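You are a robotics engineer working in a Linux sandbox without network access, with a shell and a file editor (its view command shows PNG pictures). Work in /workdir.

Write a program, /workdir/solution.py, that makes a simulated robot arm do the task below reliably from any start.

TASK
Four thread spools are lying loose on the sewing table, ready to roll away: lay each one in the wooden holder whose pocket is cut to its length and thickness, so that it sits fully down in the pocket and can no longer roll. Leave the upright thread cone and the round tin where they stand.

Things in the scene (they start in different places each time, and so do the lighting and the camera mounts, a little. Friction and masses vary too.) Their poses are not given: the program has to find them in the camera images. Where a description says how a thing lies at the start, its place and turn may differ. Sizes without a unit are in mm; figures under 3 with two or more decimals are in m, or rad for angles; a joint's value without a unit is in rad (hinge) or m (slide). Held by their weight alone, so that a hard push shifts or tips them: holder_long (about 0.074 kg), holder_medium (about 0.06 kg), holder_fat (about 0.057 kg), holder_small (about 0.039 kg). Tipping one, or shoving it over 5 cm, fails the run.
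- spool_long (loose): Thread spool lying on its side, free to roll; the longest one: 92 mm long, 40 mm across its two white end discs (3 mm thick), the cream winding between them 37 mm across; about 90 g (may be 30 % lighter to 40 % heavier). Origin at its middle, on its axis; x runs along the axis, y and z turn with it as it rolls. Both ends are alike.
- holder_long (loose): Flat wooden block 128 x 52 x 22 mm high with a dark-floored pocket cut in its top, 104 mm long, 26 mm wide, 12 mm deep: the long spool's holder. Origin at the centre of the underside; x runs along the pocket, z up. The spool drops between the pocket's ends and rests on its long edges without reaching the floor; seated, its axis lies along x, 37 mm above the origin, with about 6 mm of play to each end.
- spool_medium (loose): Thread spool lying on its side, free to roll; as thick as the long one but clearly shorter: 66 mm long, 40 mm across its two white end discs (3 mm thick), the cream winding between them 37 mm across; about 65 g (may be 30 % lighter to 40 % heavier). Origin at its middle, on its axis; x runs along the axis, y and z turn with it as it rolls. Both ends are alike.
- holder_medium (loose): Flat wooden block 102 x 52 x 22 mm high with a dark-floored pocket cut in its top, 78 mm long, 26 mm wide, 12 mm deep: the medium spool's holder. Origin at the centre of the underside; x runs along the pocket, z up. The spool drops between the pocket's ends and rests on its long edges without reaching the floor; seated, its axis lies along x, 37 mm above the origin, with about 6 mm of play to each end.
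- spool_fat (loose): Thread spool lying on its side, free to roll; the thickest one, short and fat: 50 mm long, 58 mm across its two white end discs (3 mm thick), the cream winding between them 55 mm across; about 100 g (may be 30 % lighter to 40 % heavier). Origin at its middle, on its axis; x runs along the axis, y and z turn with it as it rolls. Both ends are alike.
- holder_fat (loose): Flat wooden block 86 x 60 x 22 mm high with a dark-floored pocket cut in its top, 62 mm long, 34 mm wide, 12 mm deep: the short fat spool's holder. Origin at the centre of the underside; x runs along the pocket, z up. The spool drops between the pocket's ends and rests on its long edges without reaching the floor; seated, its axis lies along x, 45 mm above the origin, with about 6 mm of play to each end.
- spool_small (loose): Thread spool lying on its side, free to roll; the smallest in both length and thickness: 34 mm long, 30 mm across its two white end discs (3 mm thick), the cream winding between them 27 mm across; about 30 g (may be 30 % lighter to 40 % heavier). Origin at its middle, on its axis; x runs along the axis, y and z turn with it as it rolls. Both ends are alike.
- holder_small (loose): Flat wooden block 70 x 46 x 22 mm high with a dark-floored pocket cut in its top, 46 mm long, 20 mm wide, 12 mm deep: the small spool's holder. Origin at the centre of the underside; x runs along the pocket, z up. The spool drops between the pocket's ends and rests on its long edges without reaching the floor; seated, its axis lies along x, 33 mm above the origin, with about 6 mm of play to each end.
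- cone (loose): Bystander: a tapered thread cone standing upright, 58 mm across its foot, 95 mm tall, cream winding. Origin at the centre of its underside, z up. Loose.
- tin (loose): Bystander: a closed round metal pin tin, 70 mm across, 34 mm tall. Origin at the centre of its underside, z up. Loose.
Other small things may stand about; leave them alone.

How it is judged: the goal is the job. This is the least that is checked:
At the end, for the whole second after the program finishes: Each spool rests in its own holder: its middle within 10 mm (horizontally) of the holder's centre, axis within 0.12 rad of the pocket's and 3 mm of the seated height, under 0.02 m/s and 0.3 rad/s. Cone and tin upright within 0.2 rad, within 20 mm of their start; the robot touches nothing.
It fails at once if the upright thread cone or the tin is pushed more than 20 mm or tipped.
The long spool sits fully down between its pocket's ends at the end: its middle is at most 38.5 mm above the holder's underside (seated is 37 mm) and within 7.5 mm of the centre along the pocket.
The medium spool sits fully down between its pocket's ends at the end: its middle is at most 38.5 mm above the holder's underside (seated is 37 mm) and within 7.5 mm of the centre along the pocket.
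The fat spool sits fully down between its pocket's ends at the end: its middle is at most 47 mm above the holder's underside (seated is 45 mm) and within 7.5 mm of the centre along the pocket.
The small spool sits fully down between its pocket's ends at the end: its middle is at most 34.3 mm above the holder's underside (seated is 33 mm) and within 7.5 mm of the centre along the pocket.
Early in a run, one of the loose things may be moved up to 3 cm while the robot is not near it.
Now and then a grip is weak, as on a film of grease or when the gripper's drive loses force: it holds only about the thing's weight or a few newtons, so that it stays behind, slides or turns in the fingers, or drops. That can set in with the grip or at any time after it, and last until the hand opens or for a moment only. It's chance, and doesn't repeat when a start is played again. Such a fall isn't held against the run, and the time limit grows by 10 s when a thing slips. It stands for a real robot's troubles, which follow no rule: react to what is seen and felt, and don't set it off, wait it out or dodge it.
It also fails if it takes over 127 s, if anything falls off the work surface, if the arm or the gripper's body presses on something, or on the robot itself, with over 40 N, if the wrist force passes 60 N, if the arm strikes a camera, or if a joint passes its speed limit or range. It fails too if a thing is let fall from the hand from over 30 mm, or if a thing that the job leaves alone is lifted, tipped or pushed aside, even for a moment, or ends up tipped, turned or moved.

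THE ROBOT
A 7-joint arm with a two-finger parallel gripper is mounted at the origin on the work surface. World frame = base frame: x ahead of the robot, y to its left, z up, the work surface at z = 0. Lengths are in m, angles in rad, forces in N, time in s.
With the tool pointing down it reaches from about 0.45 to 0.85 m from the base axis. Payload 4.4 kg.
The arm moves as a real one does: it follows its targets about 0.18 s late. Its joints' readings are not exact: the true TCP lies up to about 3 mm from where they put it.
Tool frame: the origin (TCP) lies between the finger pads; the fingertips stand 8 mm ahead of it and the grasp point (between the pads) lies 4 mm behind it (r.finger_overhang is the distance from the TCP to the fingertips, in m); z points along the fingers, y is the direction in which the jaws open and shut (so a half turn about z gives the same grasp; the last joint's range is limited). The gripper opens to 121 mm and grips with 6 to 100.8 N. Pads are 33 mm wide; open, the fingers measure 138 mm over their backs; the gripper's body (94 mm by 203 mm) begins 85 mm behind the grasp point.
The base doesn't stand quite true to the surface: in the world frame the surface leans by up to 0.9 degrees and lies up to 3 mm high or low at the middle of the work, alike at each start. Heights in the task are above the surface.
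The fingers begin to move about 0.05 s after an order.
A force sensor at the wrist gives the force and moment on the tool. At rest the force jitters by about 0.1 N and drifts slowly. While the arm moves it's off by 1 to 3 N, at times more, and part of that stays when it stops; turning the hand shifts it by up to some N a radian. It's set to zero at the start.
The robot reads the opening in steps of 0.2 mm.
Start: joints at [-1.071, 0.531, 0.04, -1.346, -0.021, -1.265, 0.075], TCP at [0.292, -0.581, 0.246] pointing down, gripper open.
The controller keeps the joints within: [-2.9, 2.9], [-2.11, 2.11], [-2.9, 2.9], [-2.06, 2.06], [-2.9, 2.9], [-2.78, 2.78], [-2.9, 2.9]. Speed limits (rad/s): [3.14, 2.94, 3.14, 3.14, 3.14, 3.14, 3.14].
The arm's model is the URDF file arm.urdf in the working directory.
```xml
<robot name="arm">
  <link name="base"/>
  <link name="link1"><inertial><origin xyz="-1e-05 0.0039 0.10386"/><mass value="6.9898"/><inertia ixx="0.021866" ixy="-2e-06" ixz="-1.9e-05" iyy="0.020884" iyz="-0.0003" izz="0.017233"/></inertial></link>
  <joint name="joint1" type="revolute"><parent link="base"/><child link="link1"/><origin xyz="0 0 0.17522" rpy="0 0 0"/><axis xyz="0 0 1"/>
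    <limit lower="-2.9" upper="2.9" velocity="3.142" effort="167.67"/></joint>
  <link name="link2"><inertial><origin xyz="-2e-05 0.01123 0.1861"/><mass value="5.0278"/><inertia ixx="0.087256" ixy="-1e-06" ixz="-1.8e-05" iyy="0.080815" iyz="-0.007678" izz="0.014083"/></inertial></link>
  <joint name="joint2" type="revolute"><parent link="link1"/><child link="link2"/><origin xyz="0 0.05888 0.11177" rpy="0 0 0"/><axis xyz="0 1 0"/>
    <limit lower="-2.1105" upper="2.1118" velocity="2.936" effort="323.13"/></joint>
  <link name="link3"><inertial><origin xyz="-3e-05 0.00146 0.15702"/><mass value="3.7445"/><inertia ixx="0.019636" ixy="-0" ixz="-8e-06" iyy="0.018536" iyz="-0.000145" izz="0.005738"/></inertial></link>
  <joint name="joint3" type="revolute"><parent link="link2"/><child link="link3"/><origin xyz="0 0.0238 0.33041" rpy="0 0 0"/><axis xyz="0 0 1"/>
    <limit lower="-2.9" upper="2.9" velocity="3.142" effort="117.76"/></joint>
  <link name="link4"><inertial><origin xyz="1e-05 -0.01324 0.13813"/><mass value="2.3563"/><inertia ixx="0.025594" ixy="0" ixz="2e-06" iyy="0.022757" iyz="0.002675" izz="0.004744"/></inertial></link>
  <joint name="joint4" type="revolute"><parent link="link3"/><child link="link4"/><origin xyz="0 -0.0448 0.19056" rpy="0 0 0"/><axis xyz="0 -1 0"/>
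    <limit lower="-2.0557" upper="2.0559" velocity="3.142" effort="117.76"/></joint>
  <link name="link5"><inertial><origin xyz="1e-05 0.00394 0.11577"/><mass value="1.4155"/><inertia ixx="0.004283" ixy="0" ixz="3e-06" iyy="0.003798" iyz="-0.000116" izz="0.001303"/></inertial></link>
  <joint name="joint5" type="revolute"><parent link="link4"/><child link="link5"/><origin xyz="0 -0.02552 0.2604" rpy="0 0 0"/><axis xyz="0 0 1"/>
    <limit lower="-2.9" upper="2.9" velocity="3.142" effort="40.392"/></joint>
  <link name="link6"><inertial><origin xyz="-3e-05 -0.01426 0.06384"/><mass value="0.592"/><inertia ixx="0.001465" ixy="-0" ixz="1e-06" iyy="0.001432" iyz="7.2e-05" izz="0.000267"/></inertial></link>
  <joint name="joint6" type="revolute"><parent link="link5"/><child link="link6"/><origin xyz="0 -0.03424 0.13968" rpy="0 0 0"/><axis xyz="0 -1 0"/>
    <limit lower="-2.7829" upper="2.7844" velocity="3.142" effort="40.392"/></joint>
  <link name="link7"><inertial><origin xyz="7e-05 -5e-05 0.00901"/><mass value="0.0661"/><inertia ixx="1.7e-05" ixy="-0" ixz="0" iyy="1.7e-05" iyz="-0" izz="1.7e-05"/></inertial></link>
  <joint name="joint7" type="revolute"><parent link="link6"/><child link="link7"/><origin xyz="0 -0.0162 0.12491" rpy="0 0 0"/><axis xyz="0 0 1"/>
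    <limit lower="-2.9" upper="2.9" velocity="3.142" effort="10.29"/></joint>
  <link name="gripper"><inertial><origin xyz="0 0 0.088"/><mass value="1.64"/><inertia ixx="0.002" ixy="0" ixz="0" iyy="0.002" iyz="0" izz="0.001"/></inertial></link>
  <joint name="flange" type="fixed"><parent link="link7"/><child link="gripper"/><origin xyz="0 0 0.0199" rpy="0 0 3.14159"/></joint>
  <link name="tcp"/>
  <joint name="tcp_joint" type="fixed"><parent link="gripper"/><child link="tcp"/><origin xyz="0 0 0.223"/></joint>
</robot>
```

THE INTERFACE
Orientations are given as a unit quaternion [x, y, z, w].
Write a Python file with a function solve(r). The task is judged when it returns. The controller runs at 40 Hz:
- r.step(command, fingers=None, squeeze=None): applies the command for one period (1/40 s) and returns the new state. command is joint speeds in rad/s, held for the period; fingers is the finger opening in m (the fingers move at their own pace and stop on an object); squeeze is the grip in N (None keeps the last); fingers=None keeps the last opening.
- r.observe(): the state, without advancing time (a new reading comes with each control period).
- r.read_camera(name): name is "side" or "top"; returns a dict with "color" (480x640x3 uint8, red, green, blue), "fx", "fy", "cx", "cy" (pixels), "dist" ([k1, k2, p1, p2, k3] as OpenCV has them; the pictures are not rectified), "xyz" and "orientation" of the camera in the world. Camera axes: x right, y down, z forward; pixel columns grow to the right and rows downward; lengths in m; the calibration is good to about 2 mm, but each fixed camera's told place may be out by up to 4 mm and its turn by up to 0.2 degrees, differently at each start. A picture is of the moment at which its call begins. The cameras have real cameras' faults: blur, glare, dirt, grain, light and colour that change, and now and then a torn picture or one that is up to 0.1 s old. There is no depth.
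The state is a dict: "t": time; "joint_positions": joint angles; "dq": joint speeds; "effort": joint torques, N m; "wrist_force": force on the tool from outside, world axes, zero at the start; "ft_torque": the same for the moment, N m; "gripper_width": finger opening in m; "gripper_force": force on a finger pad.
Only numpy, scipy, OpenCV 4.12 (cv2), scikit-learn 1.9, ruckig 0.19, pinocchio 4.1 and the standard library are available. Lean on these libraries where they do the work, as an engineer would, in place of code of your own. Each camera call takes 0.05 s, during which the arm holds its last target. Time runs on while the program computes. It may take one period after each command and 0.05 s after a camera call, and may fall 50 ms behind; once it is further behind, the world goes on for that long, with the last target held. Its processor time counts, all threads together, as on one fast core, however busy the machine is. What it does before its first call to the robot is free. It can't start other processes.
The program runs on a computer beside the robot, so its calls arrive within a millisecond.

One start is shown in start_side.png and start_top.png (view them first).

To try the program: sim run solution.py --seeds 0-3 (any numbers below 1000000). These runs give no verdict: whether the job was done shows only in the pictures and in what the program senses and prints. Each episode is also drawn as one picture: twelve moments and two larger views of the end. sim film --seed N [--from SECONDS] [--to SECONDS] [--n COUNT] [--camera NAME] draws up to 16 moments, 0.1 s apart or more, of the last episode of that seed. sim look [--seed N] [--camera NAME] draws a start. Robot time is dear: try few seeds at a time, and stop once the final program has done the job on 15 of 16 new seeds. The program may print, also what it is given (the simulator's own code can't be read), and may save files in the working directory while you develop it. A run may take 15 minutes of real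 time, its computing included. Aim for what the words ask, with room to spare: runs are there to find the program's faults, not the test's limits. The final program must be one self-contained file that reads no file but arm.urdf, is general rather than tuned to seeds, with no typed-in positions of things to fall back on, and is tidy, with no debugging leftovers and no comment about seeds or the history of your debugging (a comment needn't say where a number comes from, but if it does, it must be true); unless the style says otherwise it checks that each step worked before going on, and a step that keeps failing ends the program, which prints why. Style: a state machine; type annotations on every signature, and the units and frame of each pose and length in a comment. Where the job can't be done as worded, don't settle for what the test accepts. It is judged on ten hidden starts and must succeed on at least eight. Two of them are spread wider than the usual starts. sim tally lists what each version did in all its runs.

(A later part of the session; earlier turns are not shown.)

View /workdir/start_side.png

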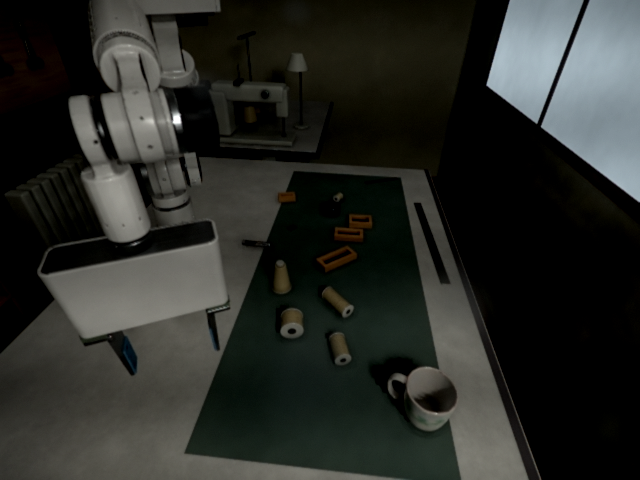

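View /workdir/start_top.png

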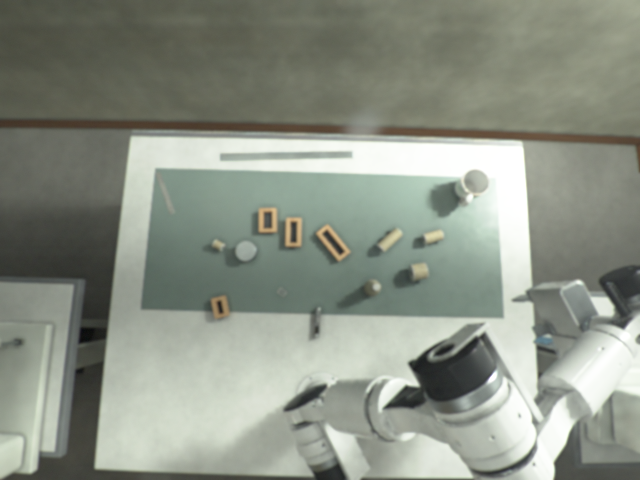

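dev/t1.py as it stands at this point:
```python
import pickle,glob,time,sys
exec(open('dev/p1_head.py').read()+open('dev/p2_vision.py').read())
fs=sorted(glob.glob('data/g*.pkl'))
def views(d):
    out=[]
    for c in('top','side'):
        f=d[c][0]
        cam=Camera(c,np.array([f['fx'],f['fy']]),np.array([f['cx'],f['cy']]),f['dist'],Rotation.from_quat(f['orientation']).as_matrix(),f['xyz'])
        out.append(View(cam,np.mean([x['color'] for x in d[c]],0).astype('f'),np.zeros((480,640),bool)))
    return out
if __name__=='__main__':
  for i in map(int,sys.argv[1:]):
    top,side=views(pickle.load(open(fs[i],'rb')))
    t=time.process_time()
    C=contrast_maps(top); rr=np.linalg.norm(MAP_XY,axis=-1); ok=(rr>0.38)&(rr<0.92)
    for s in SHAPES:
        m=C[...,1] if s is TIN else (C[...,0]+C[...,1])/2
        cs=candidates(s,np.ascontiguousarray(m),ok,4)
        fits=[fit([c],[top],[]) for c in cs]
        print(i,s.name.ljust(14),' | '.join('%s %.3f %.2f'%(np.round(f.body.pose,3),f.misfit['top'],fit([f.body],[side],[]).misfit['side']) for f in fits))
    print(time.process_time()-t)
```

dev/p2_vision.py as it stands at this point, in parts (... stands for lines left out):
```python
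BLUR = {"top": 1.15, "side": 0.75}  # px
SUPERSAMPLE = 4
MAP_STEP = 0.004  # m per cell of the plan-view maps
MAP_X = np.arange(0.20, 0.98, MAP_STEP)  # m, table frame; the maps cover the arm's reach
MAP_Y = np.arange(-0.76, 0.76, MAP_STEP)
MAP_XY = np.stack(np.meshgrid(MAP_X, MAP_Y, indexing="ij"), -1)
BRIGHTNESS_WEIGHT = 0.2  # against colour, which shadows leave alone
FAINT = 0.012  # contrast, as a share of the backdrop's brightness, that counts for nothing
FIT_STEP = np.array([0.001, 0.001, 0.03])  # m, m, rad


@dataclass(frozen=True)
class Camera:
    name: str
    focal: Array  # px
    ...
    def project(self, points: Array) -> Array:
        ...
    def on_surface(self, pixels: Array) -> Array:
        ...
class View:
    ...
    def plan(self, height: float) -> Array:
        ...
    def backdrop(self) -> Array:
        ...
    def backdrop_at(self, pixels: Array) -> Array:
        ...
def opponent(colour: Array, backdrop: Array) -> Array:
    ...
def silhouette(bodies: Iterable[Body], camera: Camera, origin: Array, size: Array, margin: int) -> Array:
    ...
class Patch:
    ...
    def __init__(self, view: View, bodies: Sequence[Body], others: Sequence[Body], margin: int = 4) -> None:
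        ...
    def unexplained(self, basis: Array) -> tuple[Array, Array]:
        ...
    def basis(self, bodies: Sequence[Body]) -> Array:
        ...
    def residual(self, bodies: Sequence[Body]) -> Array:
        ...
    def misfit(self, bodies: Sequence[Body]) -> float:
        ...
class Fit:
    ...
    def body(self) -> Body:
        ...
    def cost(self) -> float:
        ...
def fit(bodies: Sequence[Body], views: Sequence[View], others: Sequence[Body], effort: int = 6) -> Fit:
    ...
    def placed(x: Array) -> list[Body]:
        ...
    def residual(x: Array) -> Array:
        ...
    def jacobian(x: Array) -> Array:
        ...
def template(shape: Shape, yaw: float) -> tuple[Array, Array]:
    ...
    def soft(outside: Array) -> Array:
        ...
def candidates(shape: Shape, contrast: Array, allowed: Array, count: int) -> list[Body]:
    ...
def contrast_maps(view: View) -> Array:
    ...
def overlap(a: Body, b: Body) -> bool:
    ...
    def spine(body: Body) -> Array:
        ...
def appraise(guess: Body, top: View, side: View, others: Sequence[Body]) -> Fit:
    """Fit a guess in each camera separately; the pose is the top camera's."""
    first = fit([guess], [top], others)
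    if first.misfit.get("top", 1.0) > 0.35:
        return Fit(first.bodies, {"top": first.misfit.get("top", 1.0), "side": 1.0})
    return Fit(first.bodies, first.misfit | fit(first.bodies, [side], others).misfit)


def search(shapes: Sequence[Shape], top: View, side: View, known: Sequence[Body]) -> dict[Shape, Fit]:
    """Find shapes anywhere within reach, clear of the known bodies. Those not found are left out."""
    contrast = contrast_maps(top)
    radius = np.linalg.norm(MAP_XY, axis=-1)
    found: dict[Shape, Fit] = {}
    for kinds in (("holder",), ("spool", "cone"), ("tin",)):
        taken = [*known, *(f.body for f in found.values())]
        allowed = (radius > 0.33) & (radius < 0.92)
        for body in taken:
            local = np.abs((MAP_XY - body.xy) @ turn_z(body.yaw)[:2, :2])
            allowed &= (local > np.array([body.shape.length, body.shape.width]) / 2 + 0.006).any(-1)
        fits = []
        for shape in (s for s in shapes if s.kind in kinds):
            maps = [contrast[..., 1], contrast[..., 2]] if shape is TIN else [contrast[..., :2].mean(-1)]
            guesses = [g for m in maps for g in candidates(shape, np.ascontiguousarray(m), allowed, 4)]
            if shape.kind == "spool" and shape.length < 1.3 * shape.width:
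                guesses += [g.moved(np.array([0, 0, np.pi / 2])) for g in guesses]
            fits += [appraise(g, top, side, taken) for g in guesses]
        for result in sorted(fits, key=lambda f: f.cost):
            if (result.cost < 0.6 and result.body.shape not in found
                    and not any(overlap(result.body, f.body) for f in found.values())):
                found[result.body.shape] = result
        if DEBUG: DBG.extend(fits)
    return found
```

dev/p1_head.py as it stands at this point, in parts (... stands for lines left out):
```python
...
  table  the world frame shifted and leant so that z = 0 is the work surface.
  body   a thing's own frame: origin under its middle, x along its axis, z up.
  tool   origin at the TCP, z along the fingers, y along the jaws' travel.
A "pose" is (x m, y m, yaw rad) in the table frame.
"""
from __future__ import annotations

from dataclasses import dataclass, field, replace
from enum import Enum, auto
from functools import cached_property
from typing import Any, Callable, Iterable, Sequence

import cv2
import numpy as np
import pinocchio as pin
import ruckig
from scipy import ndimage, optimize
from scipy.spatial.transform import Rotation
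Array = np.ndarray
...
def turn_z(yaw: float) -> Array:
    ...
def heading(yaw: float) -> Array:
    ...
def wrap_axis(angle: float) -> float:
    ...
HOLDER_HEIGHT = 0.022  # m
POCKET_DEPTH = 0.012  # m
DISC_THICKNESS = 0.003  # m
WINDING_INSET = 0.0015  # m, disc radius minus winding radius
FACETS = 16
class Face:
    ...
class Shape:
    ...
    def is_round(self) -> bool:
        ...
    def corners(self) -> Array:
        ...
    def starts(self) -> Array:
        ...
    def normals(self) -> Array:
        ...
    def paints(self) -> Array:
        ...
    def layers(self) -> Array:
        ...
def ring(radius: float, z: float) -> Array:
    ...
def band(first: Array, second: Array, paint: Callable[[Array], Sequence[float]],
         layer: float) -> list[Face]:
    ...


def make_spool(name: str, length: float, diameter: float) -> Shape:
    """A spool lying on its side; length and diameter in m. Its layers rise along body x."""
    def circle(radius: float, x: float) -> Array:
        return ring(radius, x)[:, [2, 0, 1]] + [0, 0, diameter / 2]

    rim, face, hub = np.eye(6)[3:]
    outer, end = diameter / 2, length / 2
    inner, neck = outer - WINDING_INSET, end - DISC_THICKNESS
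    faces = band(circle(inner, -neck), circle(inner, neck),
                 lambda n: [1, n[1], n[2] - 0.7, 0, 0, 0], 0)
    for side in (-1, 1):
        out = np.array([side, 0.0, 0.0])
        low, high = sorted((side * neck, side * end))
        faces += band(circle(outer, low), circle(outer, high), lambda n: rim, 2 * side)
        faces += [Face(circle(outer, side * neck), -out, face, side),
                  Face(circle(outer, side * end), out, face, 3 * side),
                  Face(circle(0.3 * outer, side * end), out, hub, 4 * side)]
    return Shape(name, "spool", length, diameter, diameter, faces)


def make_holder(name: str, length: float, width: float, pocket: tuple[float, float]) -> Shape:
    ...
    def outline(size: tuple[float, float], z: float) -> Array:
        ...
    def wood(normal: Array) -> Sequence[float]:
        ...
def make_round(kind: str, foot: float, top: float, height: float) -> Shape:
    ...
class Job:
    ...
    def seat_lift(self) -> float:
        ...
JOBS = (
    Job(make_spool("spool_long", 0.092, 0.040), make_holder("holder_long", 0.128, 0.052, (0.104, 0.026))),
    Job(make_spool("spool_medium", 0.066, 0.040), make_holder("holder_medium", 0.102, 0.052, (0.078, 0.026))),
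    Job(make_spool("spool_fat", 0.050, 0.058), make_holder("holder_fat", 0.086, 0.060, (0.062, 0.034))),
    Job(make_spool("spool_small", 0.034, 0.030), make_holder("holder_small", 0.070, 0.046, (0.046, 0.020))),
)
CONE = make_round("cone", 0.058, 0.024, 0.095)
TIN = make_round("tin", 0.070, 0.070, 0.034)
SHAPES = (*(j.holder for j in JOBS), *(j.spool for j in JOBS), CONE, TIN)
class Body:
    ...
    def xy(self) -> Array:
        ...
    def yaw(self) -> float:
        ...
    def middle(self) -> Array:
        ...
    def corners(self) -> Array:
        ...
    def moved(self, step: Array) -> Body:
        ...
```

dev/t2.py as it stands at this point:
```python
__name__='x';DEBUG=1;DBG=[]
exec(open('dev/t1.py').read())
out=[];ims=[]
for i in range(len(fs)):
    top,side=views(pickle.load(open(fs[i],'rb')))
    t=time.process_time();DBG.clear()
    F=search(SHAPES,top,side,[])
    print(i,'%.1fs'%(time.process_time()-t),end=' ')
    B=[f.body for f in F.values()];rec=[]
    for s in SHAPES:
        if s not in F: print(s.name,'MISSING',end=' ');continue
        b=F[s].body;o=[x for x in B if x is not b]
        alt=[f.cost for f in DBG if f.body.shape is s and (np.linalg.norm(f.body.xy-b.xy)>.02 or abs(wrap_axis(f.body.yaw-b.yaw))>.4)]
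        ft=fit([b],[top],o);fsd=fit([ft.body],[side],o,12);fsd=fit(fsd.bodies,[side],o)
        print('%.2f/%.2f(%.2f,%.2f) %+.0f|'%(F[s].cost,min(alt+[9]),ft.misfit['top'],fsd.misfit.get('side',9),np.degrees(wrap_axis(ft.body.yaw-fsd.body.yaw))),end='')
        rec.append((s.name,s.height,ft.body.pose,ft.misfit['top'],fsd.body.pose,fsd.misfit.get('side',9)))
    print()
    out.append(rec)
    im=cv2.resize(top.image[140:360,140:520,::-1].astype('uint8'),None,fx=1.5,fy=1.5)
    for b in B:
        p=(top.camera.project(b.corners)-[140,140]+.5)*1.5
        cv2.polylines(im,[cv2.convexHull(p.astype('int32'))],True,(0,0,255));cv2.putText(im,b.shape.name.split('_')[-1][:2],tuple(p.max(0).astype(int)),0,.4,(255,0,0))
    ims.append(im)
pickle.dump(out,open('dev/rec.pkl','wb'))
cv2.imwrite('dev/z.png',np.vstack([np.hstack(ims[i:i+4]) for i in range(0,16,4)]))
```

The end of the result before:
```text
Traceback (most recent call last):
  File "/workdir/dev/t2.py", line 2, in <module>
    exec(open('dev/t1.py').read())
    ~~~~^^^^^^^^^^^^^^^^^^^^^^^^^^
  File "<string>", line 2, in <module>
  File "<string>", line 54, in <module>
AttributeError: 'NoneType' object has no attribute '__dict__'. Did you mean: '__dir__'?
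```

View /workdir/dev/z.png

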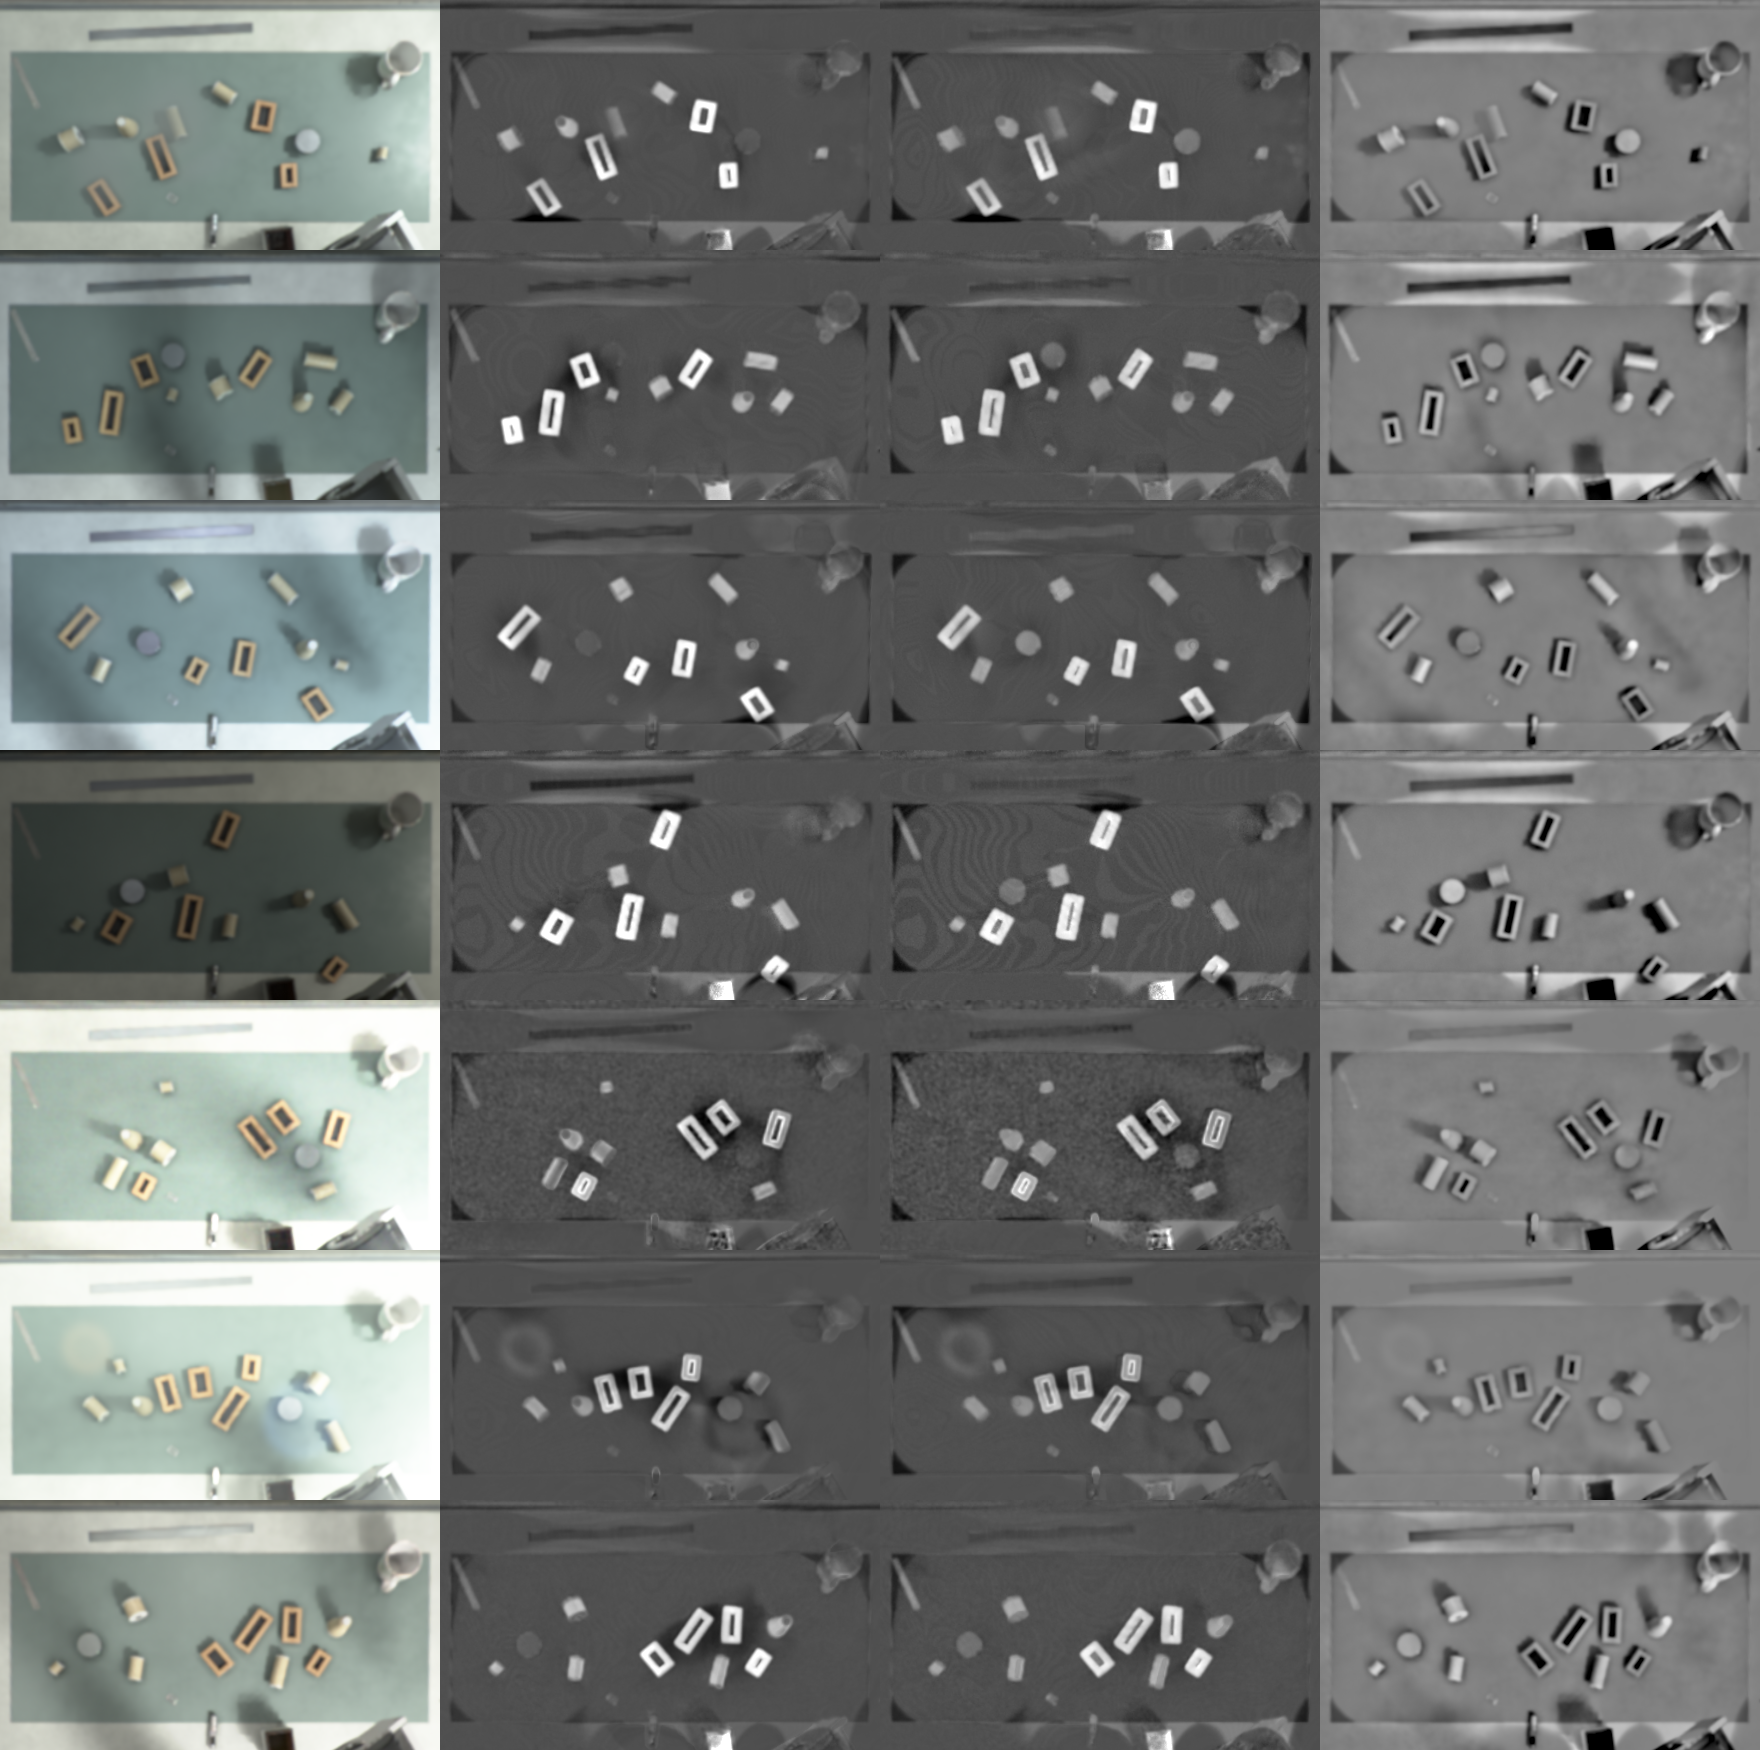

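```bash
cd /workdir; sed -i '/from __future__/,+1d; s/-> Body:/-> "Body":/' dev/p1_head.py; OMP_NUM_THREADS=1 python dev/t2.py
```

View /workdir/dev/z.png

```text
0 1.8s 0.04/0.46(0.03,0.05) -1|0.04/0.27(0.02,0.06) +0|0.05/0.42(0.02,0.10) +1|0.03/0.39(0.02,0.04) -1|0.08/0.43(0.04,0.11) +0|0.11/0.21(0.05,0.22) +0|0.02/0.13(0.02,0.03) +0|0.09/0.20(0.03,0.19) -1|0.06/0.32(0.03,0.13) +0|0.25/0.55(0.07,0.57) +0|
1 1.7s 0.03/0.32(0.02,0.03) -0|0.02/0.35(0.02,0.03) -0|0.02/0.38(0.02,0.03) -0|0.03/0.39(0.02,0.02) -1|0.03/0.25(0.03,0.01) -0|0.04/0.18(0.04,0.02) +1|0.04/0.14(0.03,0.05) +1|0.03/0.08(0.02,0.03) -3|0.07/0.29(0.03,0.11) +0|0.27/0.52(0.23,0.16) +0|
2 1.7s 0.10/0.53(0.07,0.03) -0|0.06/0.24(0.05,0.02) +0|0.03/0.36(0.02,0.03) +0|0.02/0.38(0.01,0.03) -0|0.08/0.23(0.07,0.02) -1|0.03/0.29(0.02,0.03) +0|0.12/0.16(0.02,0.12) +1|0.09/0.16(0.07,0.02) +4|0.11/0.32(0.03,0.13) +0|0.22/0.54(0.17,0.20) +0|
3 1.8s 0.09/0.53(0.02,0.06) +2|0.04/0.35(0.02,0.04) -0|0.08/0.39(0.01,0.07) -2|0.03/0.37(0.01,0.03) +1|0.04/0.22(0.02,0.06) +0|0.02/0.21(0.02,0.02) -0|0.05/0.15(0.02,0.08) +1|0.07/0.11(0.02,0.14) +5|0.08/0.32(0.05,0.10) +0|0.39/0.57(0.24,0.47) +0|
4 1.7s 0.07/0.49(0.02,0.09) +0|0.11/0.29(0.02,0.32) -0|0.07/0.47(0.02,0.17) -0|0.10/0.43(0.01,0.11) -0|0.02/0.28(0.01,0.03) -1|0.07/0.14(0.03,0.14) -1|0.04/0.17(0.03,0.05) -2|0.02/0.08(0.02,0.03) -2|0.52/0.30(0.29,0.99) +0|0.56/0.68(0.37,0.39) +0|
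5 1.7s 0.04/0.54(0.03,0.03) -0|0.05/0.26(0.02,0.10) -0|0.06/0.36(0.02,0.15) -0|0.04/0.35(0.01,0.09) -2|0.03/0.33(0.01,0.07) -1|0.06/0.21(0.02,0.13) -2|0.07/0.23(0.03,0.14) -2|0.06/0.14(0.02,0.13) -2|0.13/0.32(0.07,0.24) +0|0.16/0.49(0.10,0.19) +0|
6 1.8s 0.04/0.58(0.03,0.03) +0|0.03/0.18(0.01,0.04) -0|0.05/0.39(0.04,0.04) +0|0.03/0.38(0.01,0.04) -0|0.03/0.20(0.02,0.03) -0|0.03/0.17(0.02,0.03) -1|0.04/0.11(0.03,0.04) +2|0.05/0.15(0.02,0.06) -1|0.21/0.27(0.18,0.08) +0|0.17/0.50(0.10,0.23) +0|
7 1.8s 0.03/0.41(0.02,0.02) -0|0.03/0.25(0.02,0.02) -0|0.03/0.41(0.02,0.03) -0|0.03/0.37(0.02,0.03) -1|0.02/0.17(0.02,0.02) -0|0.02/0.12(0.01,0.03) -1|0.07/0.16(0.05,0.03) -1|0.04/0.12(0.03,0.04) +1|0.23/0.33(0.20,0.07) +0|0.22/0.63(0.12,0.33) +0|
8 1.8s 0.03/0.36(0.02,0.03) -1|0.03/0.31(0.02,0.03) -0|0.03/0.37(0.02,0.04) -0|0.03/0.36(0.02,0.03) -1|0.04/0.26(0.04,0.02) -0|0.03/0.21(0.02,0.03) +0|0.04/0.15(0.02,0.07) -1|0.04/0.13(0.02,0.06) -7|0.14/0.29(0.11,0.07) +0|0.18/0.54(0.10,0.25) +0|
9 1.9s 0.07/0.43(0.03,0.11) -0|0.15/0.34(0.13,0.05) +1|0.06/0.45(0.04,0.06) +0|0.14/0.38(0.13,0.03) -1|0.08/0.25(0.05,0.02) -1|0.04/0.15(0.03,0.03) -1|0.12/0.14(0.04,0.05) +0|0.05/0.11(0.03,0.05) -5|0.14/0.30(0.08,0.07) +0|0.45/0.55(0.28,0.62) +0|
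10 1.9s 0.04/0.43(0.02,0.05) -0|0.04/0.26(0.01,0.07) +1|0.06/0.39(0.02,0.11) -1|0.16/0.41(0.04,0.06) -0|0.02/0.32(0.01,0.02) +0|0.09/0.09(0.09,0.02) -0|0.04/0.17(0.03,0.06) -0|0.05/0.14(0.04,0.04) +1|0.08/0.32(0.05,0.08) +0|0.33/0.69(0.20,0.51) +0|
11 1.9s 0.08/0.45(0.04,0.16) +2|0.14/0.32(0.05,0.06) +0|0.12/0.40(0.05,0.05) +1|0.11/0.40(0.10,0.05) +3|0.15/0.23(0.14,0.04) -3|0.13/0.36(0.02,0.03) -1|0.20/0.20(0.18,0.05) +2|0.07/0.12(0.06,0.02) +4|0.18/0.38(0.04,0.20) +0|0.31/0.55(0.17,0.51) +0|
12 1.9s 0.04/0.39(0.02,0.03) -1|0.03/0.32(0.02,0.05) -0|0.04/0.43(0.01,0.04) -1|0.02/0.42(0.01,0.03) +0|0.04/0.25(0.04,0.02) -1|0.04/0.20(0.03,0.02) +2|0.03/0.18(0.02,0.03) -1|0.03/0.12(0.02,0.05) -3|0.10/0.39(0.07,0.08) +0|0.22/0.57(0.14,0.30) +0|
13 1.9s 0.05/0.48(0.02,0.08) -0|0.06/0.30(0.03,0.12) -1|0.07/0.47(0.02,0.17) -1|0.20/0.42(0.03,0.55) -2|0.04/0.25(0.03,0.03) -1|0.05/0.17(0.02,0.10) +1|0.12/0.18(0.02,0.09) +2|0.06/0.12(0.02,0.12) -3|0.18/0.31(0.05,0.36) +0|0.37/0.49(0.20,0.88) +0|
14 1.8s 0.04/0.44(0.02,0.03) -1|0.06/0.27(0.04,0.06) -0|0.05/0.40(0.03,0.07) +0|0.03/0.34(0.01,0.04) -1|0.02/0.25(0.01,0.03) +0|0.03/0.18(0.02,0.03) -0|0.04/0.13(0.02,0.07) -2|0.03/0.17(0.02,0.03) -1|0.08/0.28(0.04,0.13) +0|0.21/0.50(0.16,0.21) +0|
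15 1.8s 0.06/0.54(0.02,0.14) -1|0.05/0.34(0.03,0.07) -0|0.03/0.34(0.01,0.05) -0|0.03/0.34(0.01,0.05) +0|0.02/0.19(0.02,0.02) +1|0.05/0.18(0.02,0.10) -3|0.02/0.13(0.01,0.04) -1|0.05/0.10(0.04,0.05) +1|0.08/0.26(0.07,0.07) +0|0.14/0.50(0.09,0.19) +0|
```

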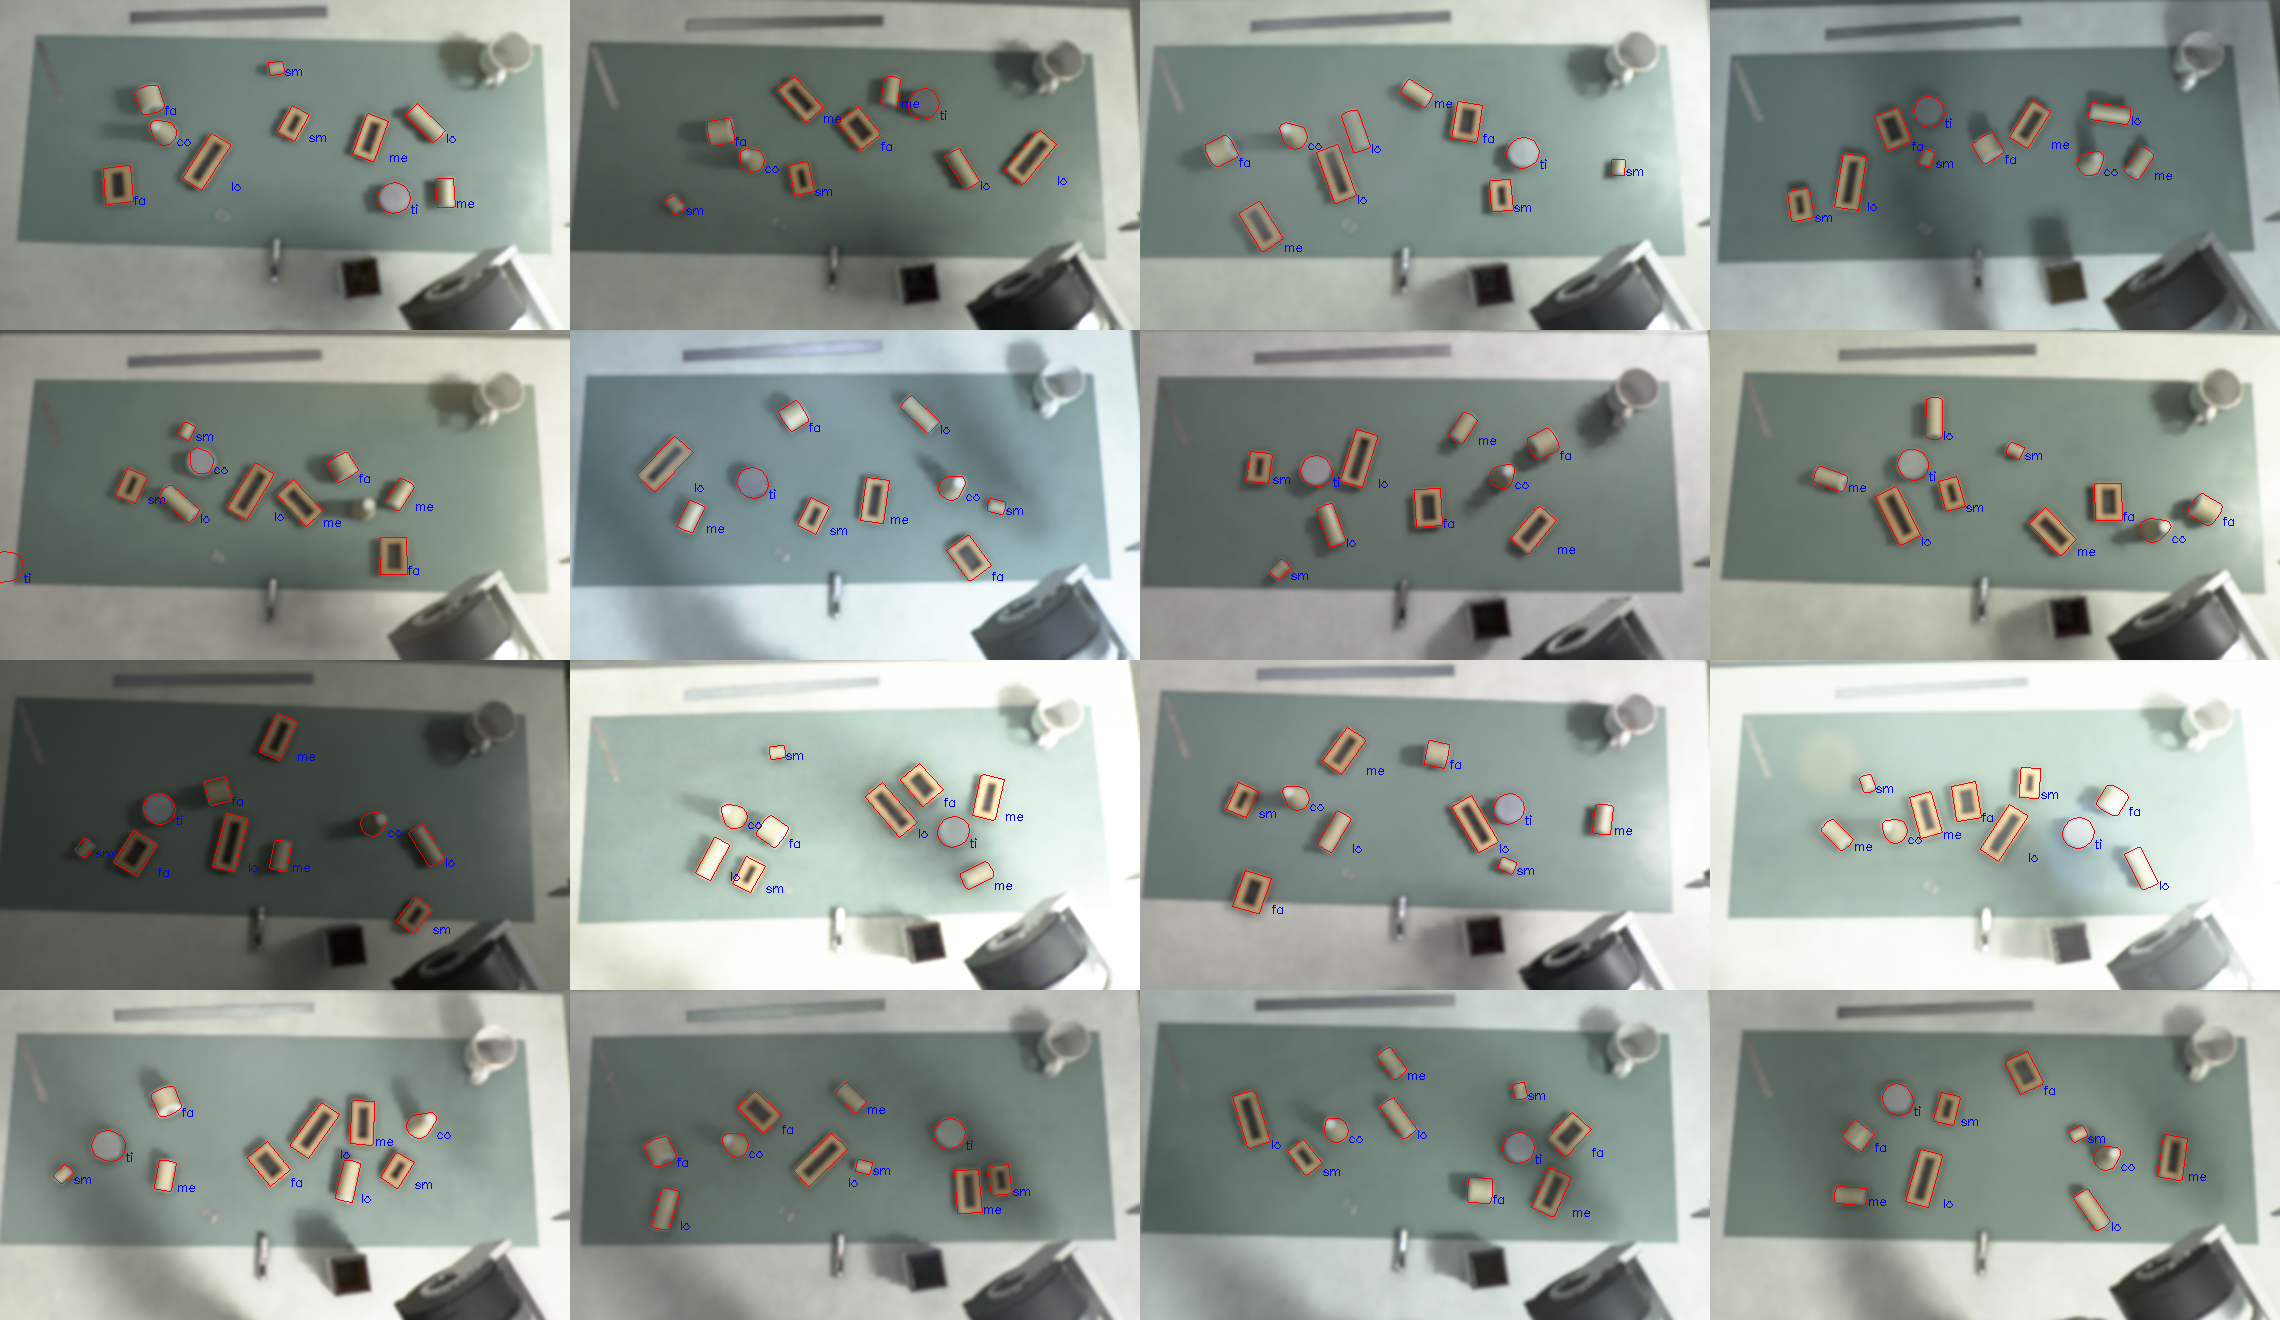

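```bash
cd /workdir; python - <<'E'
s=open('dev/p2_vision.py').read()
a=s.index('def search(')
s=s[:a]+'''def assign(options: Sequence[Sequence[Fit]]) -> list[Fit]:
    """The cheapest choice of at most one fit per shape in which no two overlap."""
    shortlists = [[*sorted(fits, key=lambda f: f.cost)[:4], None] for fits in options]
    choices = [[f for f in choice if f] for choice in itertools.product(*shortlists)]
    choices.sort(key=lambda choice: sum(f.cost - WORST_COST for f in choice))
    return next(c for c in choices if not any(overlap(a.body, b.body) for a, b in itertools.combinations(c, 2)))


def search(shapes: Sequence[Shape], top: View, side: View, known: Sequence[Body]) -> dict[Shape, Fit]:
    """Find shapes anywhere within reach, clear of the known bodies. Those not found are left out."""
    contrast = contrast_maps(top)
    radius = np.linalg.norm(MAP_XY, axis=-1)
    found: dict[Shape, Fit] = {}
    for kind in ("holder", "spool", "cone", "tin"):
        taken = [*known, *(f.body for f in found.values())]
        allowed = (radius > 0.33) & (radius < 0.92)
        for body in taken:
            local = np.abs((MAP_XY - body.xy) @ turn_z(body.yaw)[:2, :2])
            allowed &= (local > np.array([body.shape.length, body.shape.width]) / 2 + 0.006).any(-1)
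        maps = [contrast[..., 1].copy(), contrast[..., 2].copy()] if kind == "tin" else [contrast[..., :2].mean(-1)]
        options = []
        for shape in (s for s in shapes if s.kind == kind):
            guesses = [g for m in maps for g in candidates(shape, m, allowed, 6 if kind == "spool" else 4)]
            if kind == "spool" and shape.length < 1.3 * shape.width:
                guesses += [g.moved(np.array([0, 0, np.pi / 2])) for g in guesses]
            options.append([appraise(g, top, side, taken) for g in guesses])
            if DEBUG: DBG.extend(options[-1])
        found |= {f.body.shape: f for f in assign(options)}
    return found
'''
s=s.replace("FIT_STEP =","WORST_COST = 0.6  # a fit that costs more is no sighting\nFIT_STEP =")
s=s.replace("    return Fit(first.bodies, first.misfit | fit(first.bodies, [side], others).misfit)",
"""    second = fit(fit(first.bodies, [side], others).bodies, [side], others)
    return Fit(first.bodies, first.misfit | second.misfit)""")
open('dev/p2_vision.py','w').write(s)
s=open('dev/p1_head.py').read()
s=s.replace("from dataclasses","import itertools\nfrom dataclasses",1)
s=s.replace("np.eye(6)[3:]","np.eye(7)[4:]").replace("[1, n[1], n[2] - 0.7, 0, 0, 0]","[1, n[1], n[2] - 0.7, n[1] * n[2], 0, 0, 0]")
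open('dev/p1_head.py','w').write(s)
E
cat > dev/t3.py <<'E'
__name__='__main_'
import sys;_a=sys.argv;
exec(open('dev/t1.py').read())
out=pickle.load(open('dev/rec.pkl','rb'))
np.set_printoptions(linewidth=200,suppress=True,precision=1)
for i,rec in enumerate(out):
    d=pickle.load(open(fs[i],'rb'));top,side=views(d)
    rec=[r for r in rec[:8] if r[3]<.15 and r[5]<.2]
    h=np.array([r[1]*(.75 if 'holder' in r[0] else .5) for r in rec])
    pt=top.camera.project(np.c_[[r[2][:2] for r in rec],h]);ps=side.camera.project(np.c_[[r[4][:2] for r in rec],h])
    sig=np.array([.002]*3+[.0018]*3+[.002]*3+[.0018]*3+[.002,.008,.008])
    def res(x):
        p=x[:15]*sig;xy=x[15:].reshape(-1,2)/1000
        P=np.c_[xy,h+p[12]+p[13]*(xy[:,0]-.55)+p[14]*xy[:,1]]
        o=[x[:15]]
        for c,q,px in((top.camera,p[:6],pt),(side.camera,p[6:12],ps)):
            c=replace(c,position=c.position+q[:3],rotation=Rotation.from_rotvec(q[3:]).as_matrix()@c.rotation)
            o.append(((c.project(P)-px)/.25).ravel())
        return np.concatenate(o)
    x0=np.r_[np.zeros(15),np.ravel([r[2][:2] for r in rec])*1000]
    s=optimize.least_squares(res,x0)
    print(i,len(rec),'raw side-top',np.mean([r[4][:2]-r[2][:2] for r in rec],0)*1000,'plane',s.x[12:15]*sig[12:]*1000,'shift',(s.x-x0)[15:].reshape(-1,2).mean(0),'rms px %.2f max %.2f'%(s.fun[15:].std()*.25,abs(s.fun[15:]).max()*.25),s.x[:12])
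E
sed -i "1d" dev/t3.py; sed -i "1i __name__='x'" dev/t3.py
OMP_NUM_THREADS=1 python dev/t2.py;OMP_NUM_THREADS=1 python dev/t3.py
```

```text
0 2.3s 0.04/0.45(0.03,0.05) -1|0.04/0.27(0.02,0.06) +0|0.05/0.43(0.02,0.10) +1|0.03/0.40(0.02,0.04) -1|0.07/0.41(0.04,0.11) -0|0.11/0.21(0.05,0.20) +1|0.02/0.11(0.02,0.02) +0|0.09/0.17(0.03,0.19) -0|0.07/0.43(0.03,0.13) +0|0.25/0.55(0.07,0.57) +0|
1 2.3s 0.03/0.32(0.02,0.03) -0|0.02/0.36(0.02,0.03) -0|0.02/0.38(0.02,0.03) -0|0.03/0.38(0.02,0.02) -1|0.03/0.25(0.03,0.01) +0|0.04/0.19(0.04,0.02) +1|0.05/0.12(0.03,0.05) +0|0.03/0.09(0.02,0.03) -6|0.07/0.55(0.03,0.11) +0|0.27/0.52(0.23,0.16) +0|
2 2.2s 0.10/0.53(0.07,0.03) +0|0.06/0.24(0.05,0.02) +0|0.03/0.36(0.02,0.03) +0|0.02/0.38(0.01,0.03) -0|0.08/0.23(0.07,0.02) -1|0.03/0.18(0.02,0.03) +0|0.13/0.12(0.02,0.12) +2|0.09/0.14(0.07,0.02) +7|0.07/0.54(0.03,0.13) +0|0.22/0.54(0.17,0.20) +0|
3 2.4s 0.07/0.53(0.02,0.06) +2|0.03/0.35(0.02,0.04) -0|0.04/0.39(0.01,0.07) -2|0.06/0.37(0.01,0.03) +1|0.04/0.23(0.02,0.05) +0|0.02/0.21(0.02,0.02) +0|0.05/0.12(0.02,0.08) +2|0.06/0.11(0.02,0.14) +3|0.08/0.58(0.05,0.10) +0|0.39/0.57(0.24,0.47) +0|
4 2.2s 0.07/0.49(0.02,0.09) +0|0.12/0.28(0.02,0.32) -0|0.07/0.47(0.02,0.17) -0|0.10/0.42(0.01,0.11) -0|0.02/0.29(0.01,0.03) -2|0.07/0.13(0.03,0.13) -0|0.04/0.14(0.03,0.04) -1|0.02/0.08(0.02,0.03) +0|0.51/0.67(0.29,0.99) +0|0.56/0.68(0.37,0.39) +0|
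5 2.5s 0.04/0.54(0.03,0.03) -0|0.05/0.26(0.02,0.10) -0|0.06/0.36(0.02,0.15) -0|0.04/0.35(0.01,0.09) -2|0.03/0.34(0.01,0.05) -0|0.06/0.21(0.02,0.13) -1|0.07/0.22(0.02,0.14) -2|0.05/0.12(0.02,0.10) -1|0.14/0.46(0.07,0.24) +0|0.16/0.49(0.10,0.19) +0|
6 2.5s 0.03/0.58(0.03,0.03) +0|0.03/0.21(0.01,0.04) -0|0.05/0.40(0.04,0.04) +0|0.03/0.37(0.01,0.04) -0|0.03/0.20(0.02,0.03) -0|0.03/0.17(0.02,0.03) -1|0.03/0.11(0.03,0.04) +1|0.04/0.14(0.02,0.07) +1|0.21/0.45(0.18,0.08) +0|0.16/0.50(0.10,0.23) +0|
7 2.3s 0.03/0.41(0.02,0.02) -0|0.02/0.26(0.02,0.02) -0|0.02/0.42(0.02,0.03) -0|0.03/0.37(0.02,0.03) -1|0.02/0.18(0.02,0.02) +0|0.02/0.12(0.01,0.03) -0|0.06/0.15(0.05,0.03) -2|0.04/0.10(0.03,0.04) +1|0.23/0.49(0.20,0.07) +0|0.22/0.63(0.12,0.33) +0|
8 2.3s 0.03/0.36(0.02,0.03) -1|0.03/0.31(0.02,0.03) -0|0.03/0.37(0.02,0.03) +0|0.03/0.34(0.02,0.03) -1|0.04/0.26(0.04,0.02) -0|0.03/0.20(0.02,0.03) -0|0.04/0.13(0.02,0.07) -0|0.04/0.14(0.02,0.06) -6|0.14/0.51(0.11,0.07) +0|0.17/0.54(0.10,0.25) +0|
9 2.5s 0.06/0.41(0.03,0.11) -0|0.15/0.33(0.13,0.05) +1|0.06/0.44(0.04,0.06) +0|0.14/0.38(0.13,0.03) -1|0.06/0.24(0.04,0.02) -1|0.04/0.14(0.03,0.03) -1|0.08/0.13(0.04,0.05) -0|0.06/0.10(0.04,0.05) -9|0.10/0.58(0.08,0.07) +0|0.45/0.55(0.28,0.62) +0|
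10 2.3s 0.04/0.42(0.02,0.05) -0|0.03/0.27(0.01,0.07) +1|0.06/0.38(0.02,0.11) -1|0.16/0.40(0.04,0.06) -0|0.02/0.31(0.01,0.02) +0|0.08/0.09(0.08,0.02) -1|0.04/0.15(0.03,0.06) -1|0.05/0.12(0.03,0.04) +1|0.07/0.59(0.05,0.08) +0|0.33/0.69(0.20,0.51) +0|
11 2.2s 0.08/0.45(0.04,0.16) +2|0.14/0.32(0.05,0.06) +0|0.11/0.40(0.05,0.05) +1|0.11/0.41(0.10,0.05) +3|0.15/0.23(0.13,0.04) -4|0.11/0.30(0.02,0.03) -1|0.19/0.20(0.14,0.05) -2|0.07/0.12(0.06,0.02) +3|0.11/0.61(0.04,0.21) +0|0.31/0.55(0.17,0.51) +0|
12 2.1s 0.04/0.39(0.02,0.03) -1|0.04/0.31(0.02,0.05) -0|0.03/0.42(0.01,0.04) -1|0.02/0.40(0.01,0.03) +0|0.04/0.23(0.03,0.02) -1|0.03/0.19(0.02,0.02) +3|0.03/0.17(0.02,0.03) -1|0.03/0.06(0.02,0.04) -3|0.09/0.53(0.07,0.08) +0|0.22/0.57(0.14,0.30) +0|
13 2.4s 0.05/0.46(0.02,0.08) -0|0.06/0.27(0.03,0.12) -1|0.07/0.48(0.02,0.17) -1|0.19/0.40(0.03,0.55) -2|0.04/0.24(0.03,0.03) -2|0.05/0.14(0.02,0.10) +2|0.10/0.11(0.02,0.09) +3|0.05/0.11(0.02,0.10) -4|0.16/0.46(0.05,0.36) +0|0.37/0.49(0.20,0.88) +0|
14 2.5s 0.04/0.44(0.02,0.03) -1|0.06/0.27(0.04,0.06) -0|0.05/0.42(0.03,0.07) +0|0.03/0.34(0.01,0.04) -1|0.02/0.25(0.01,0.03) +0|0.03/0.17(0.02,0.03) -1|0.04/0.12(0.02,0.06) -1|0.03/0.17(0.02,0.02) -2|0.08/0.53(0.04,0.13) +0|0.22/0.50(0.16,0.21) +0|
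15 2.3s 0.06/0.54(0.02,0.14) -1|0.05/0.34(0.03,0.07) -0|0.03/0.34(0.01,0.05) -0|0.03/0.33(0.01,0.05) +0|0.02/0.19(0.02,0.02) +1|0.05/0.15(0.02,0.09) -3|0.02/0.13(0.01,0.04) -1|0.05/0.09(0.04,0.05) -0|0.08/0.51(0.07,0.07) +0|0.14/0.50(0.09,0.19) +0|
0 8 raw side-top [ 0.7 -1.4] plane [-0.2  1.  -5.9] shift [-0.1  2.4] rms px 0.17 max 0.43 [ 0.1  0.3 -0.7  0.6  0.1 -0.1 -0.1 -0.3  0.8  0.4  0.   0.3]
1 8 raw side-top [-3.3  2.2] plane [ 0.5  5.3 -6. ] shift [-1.6  1.9] rms px 0.10 max 0.18 [-0.2  0.3 -0.3  0.3  0.4  0.6  0.2 -0.3  0.1  0.  -0.1 -0.7]
2 8 raw side-top [-4.1 -0.8] plane [ 0.3  1.8 -2.2] shift [-2.4  0.2] rms px 0.11 max 0.28 [-0.5  0.1 -0.2 -0.   0.6 -0.1  0.5 -0.1  0.1  0.2 -0.3 -0.3]
3 8 raw side-top [  4.  -12.4] plane [-1.6 -1.4 -1.3] shift [ 2.1 -2.5] rms px 0.12 max 0.29 [ 0.4 -0.5  0.  -0.7 -0.4 -0.  -0.4  0.5  0.8  1.1  0.2  0.2]
4 7 raw side-top [0.7 0.2] plane [ 0.1  1.4 -0.7] shift [1.  0.6] rms px 0.11 max 0.24 [ 0.3  0.1 -0.1  0.  -0.2  0.9 -0.3 -0.1  0.   0.1  0.2 -0.6]
5 8 raw side-top [-1.2  3. ] plane [ 0.6  1.9 -2. ] shift [0.  0.6] rms px 0.16 max 0.44 [-0.1  0.1  0.1 -0.  -0.1  0.7  0.1 -0.1 -0.4 -0.2  0.1 -0.7]
6 8 raw side-top [2.5 3.3] plane [ 0.6  1.8 -7.2] shift [0.8 2. ] rms px 0.05 max 0.18 [ 0.2  0.4 -0.2  0.4 -0.2 -0.2 -0.2 -0.4 -0.1 -0.1  0.2  0.5]
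7 8 raw side-top [-2.1  2.6] plane [ 0.6  3.1 -6.1] shift [-1.3  1.1] rms px 0.06 max 0.14 [-0.3  0.2 -0.1  0.2  0.3 -0.1  0.3 -0.2 -0.2 -0.1 -0.1 -0. ]
8 8 raw side-top [-1. -5.] plane [-0.3  3.9 -4.9] shift [-0.9  0.2] rms px 0.09 max 0.21 [-0.1  0.  -0.4 -0.1  0.3  0.   0.1 -0.   0.5  0.7 -0.  -0.1]
9 8 raw side-top [-9.   0.2] plane [ 0.3  5.2 -3.8] shift [-4.7  0.3] rms px 0.17 max 0.32 [-1.  -0.1 -0.1  0.1  1.1  0.1  1.   0.1 -0.  -0.1 -0.5 -1. ]
10 8 raw side-top [-2.   7.6] plane [ 1.3  2.4 -5.2] shift [-0.3  2.1] rms px 0.14 max 0.36 [-0.   0.4  0.1  0.3  0.1  0.8  0.  -0.4 -0.7 -0.6 -0.  -0.7]
11 8 raw side-top [3.6 5. ] plane [ 0.3 -1.1 -0.6] shift [2.2 2.8] rms px 0.17 max 0.32 [ 0.5  0.4 -0.4  0.8 -0.6  0.6 -0.5 -0.4  0.2 -0.4  0.4 -0. ]
12 8 raw side-top [-6.   0.9] plane [ 0.5  6.8 -2.7] shift [-2.9  1.1] rms px 0.13 max 0.22 [-0.6  0.2 -0.3  0.2  0.7  0.5  0.6 -0.2  0.1  0.  -0.2 -0.9]
13 7 raw side-top [-6.2 -0.1] plane [ 0.2 -7.4 -1.9] shift [-3.1  0. ] rms px 0.17 max 0.41 [-0.7  0.  -0.2  0.   0.8 -0.2  0.7 -0.   0.1  0.1 -0.7 -0.4]
14 8 raw side-top [ 0.2 -5.8] plane [-0.8  5.7 -4.2] shift [-0.1  0. ] rms px 0.07 max 0.16 [ 0.1 -0.1 -0.4 -0.   0.1  0.1 -0.1  0.1  0.7  0.7  0.1 -0.1]
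15 8 raw side-top [-0.7 -2.5] plane [-0.2  1.5 -6.4] shift [-0.5 -0.7] rms px 0.13 max 0.35 [-0.2 -0.3  0.2 -0.2  0.1 -0.3  0.2  0.3 -0.1  0.2 -0.1  0.1]
```

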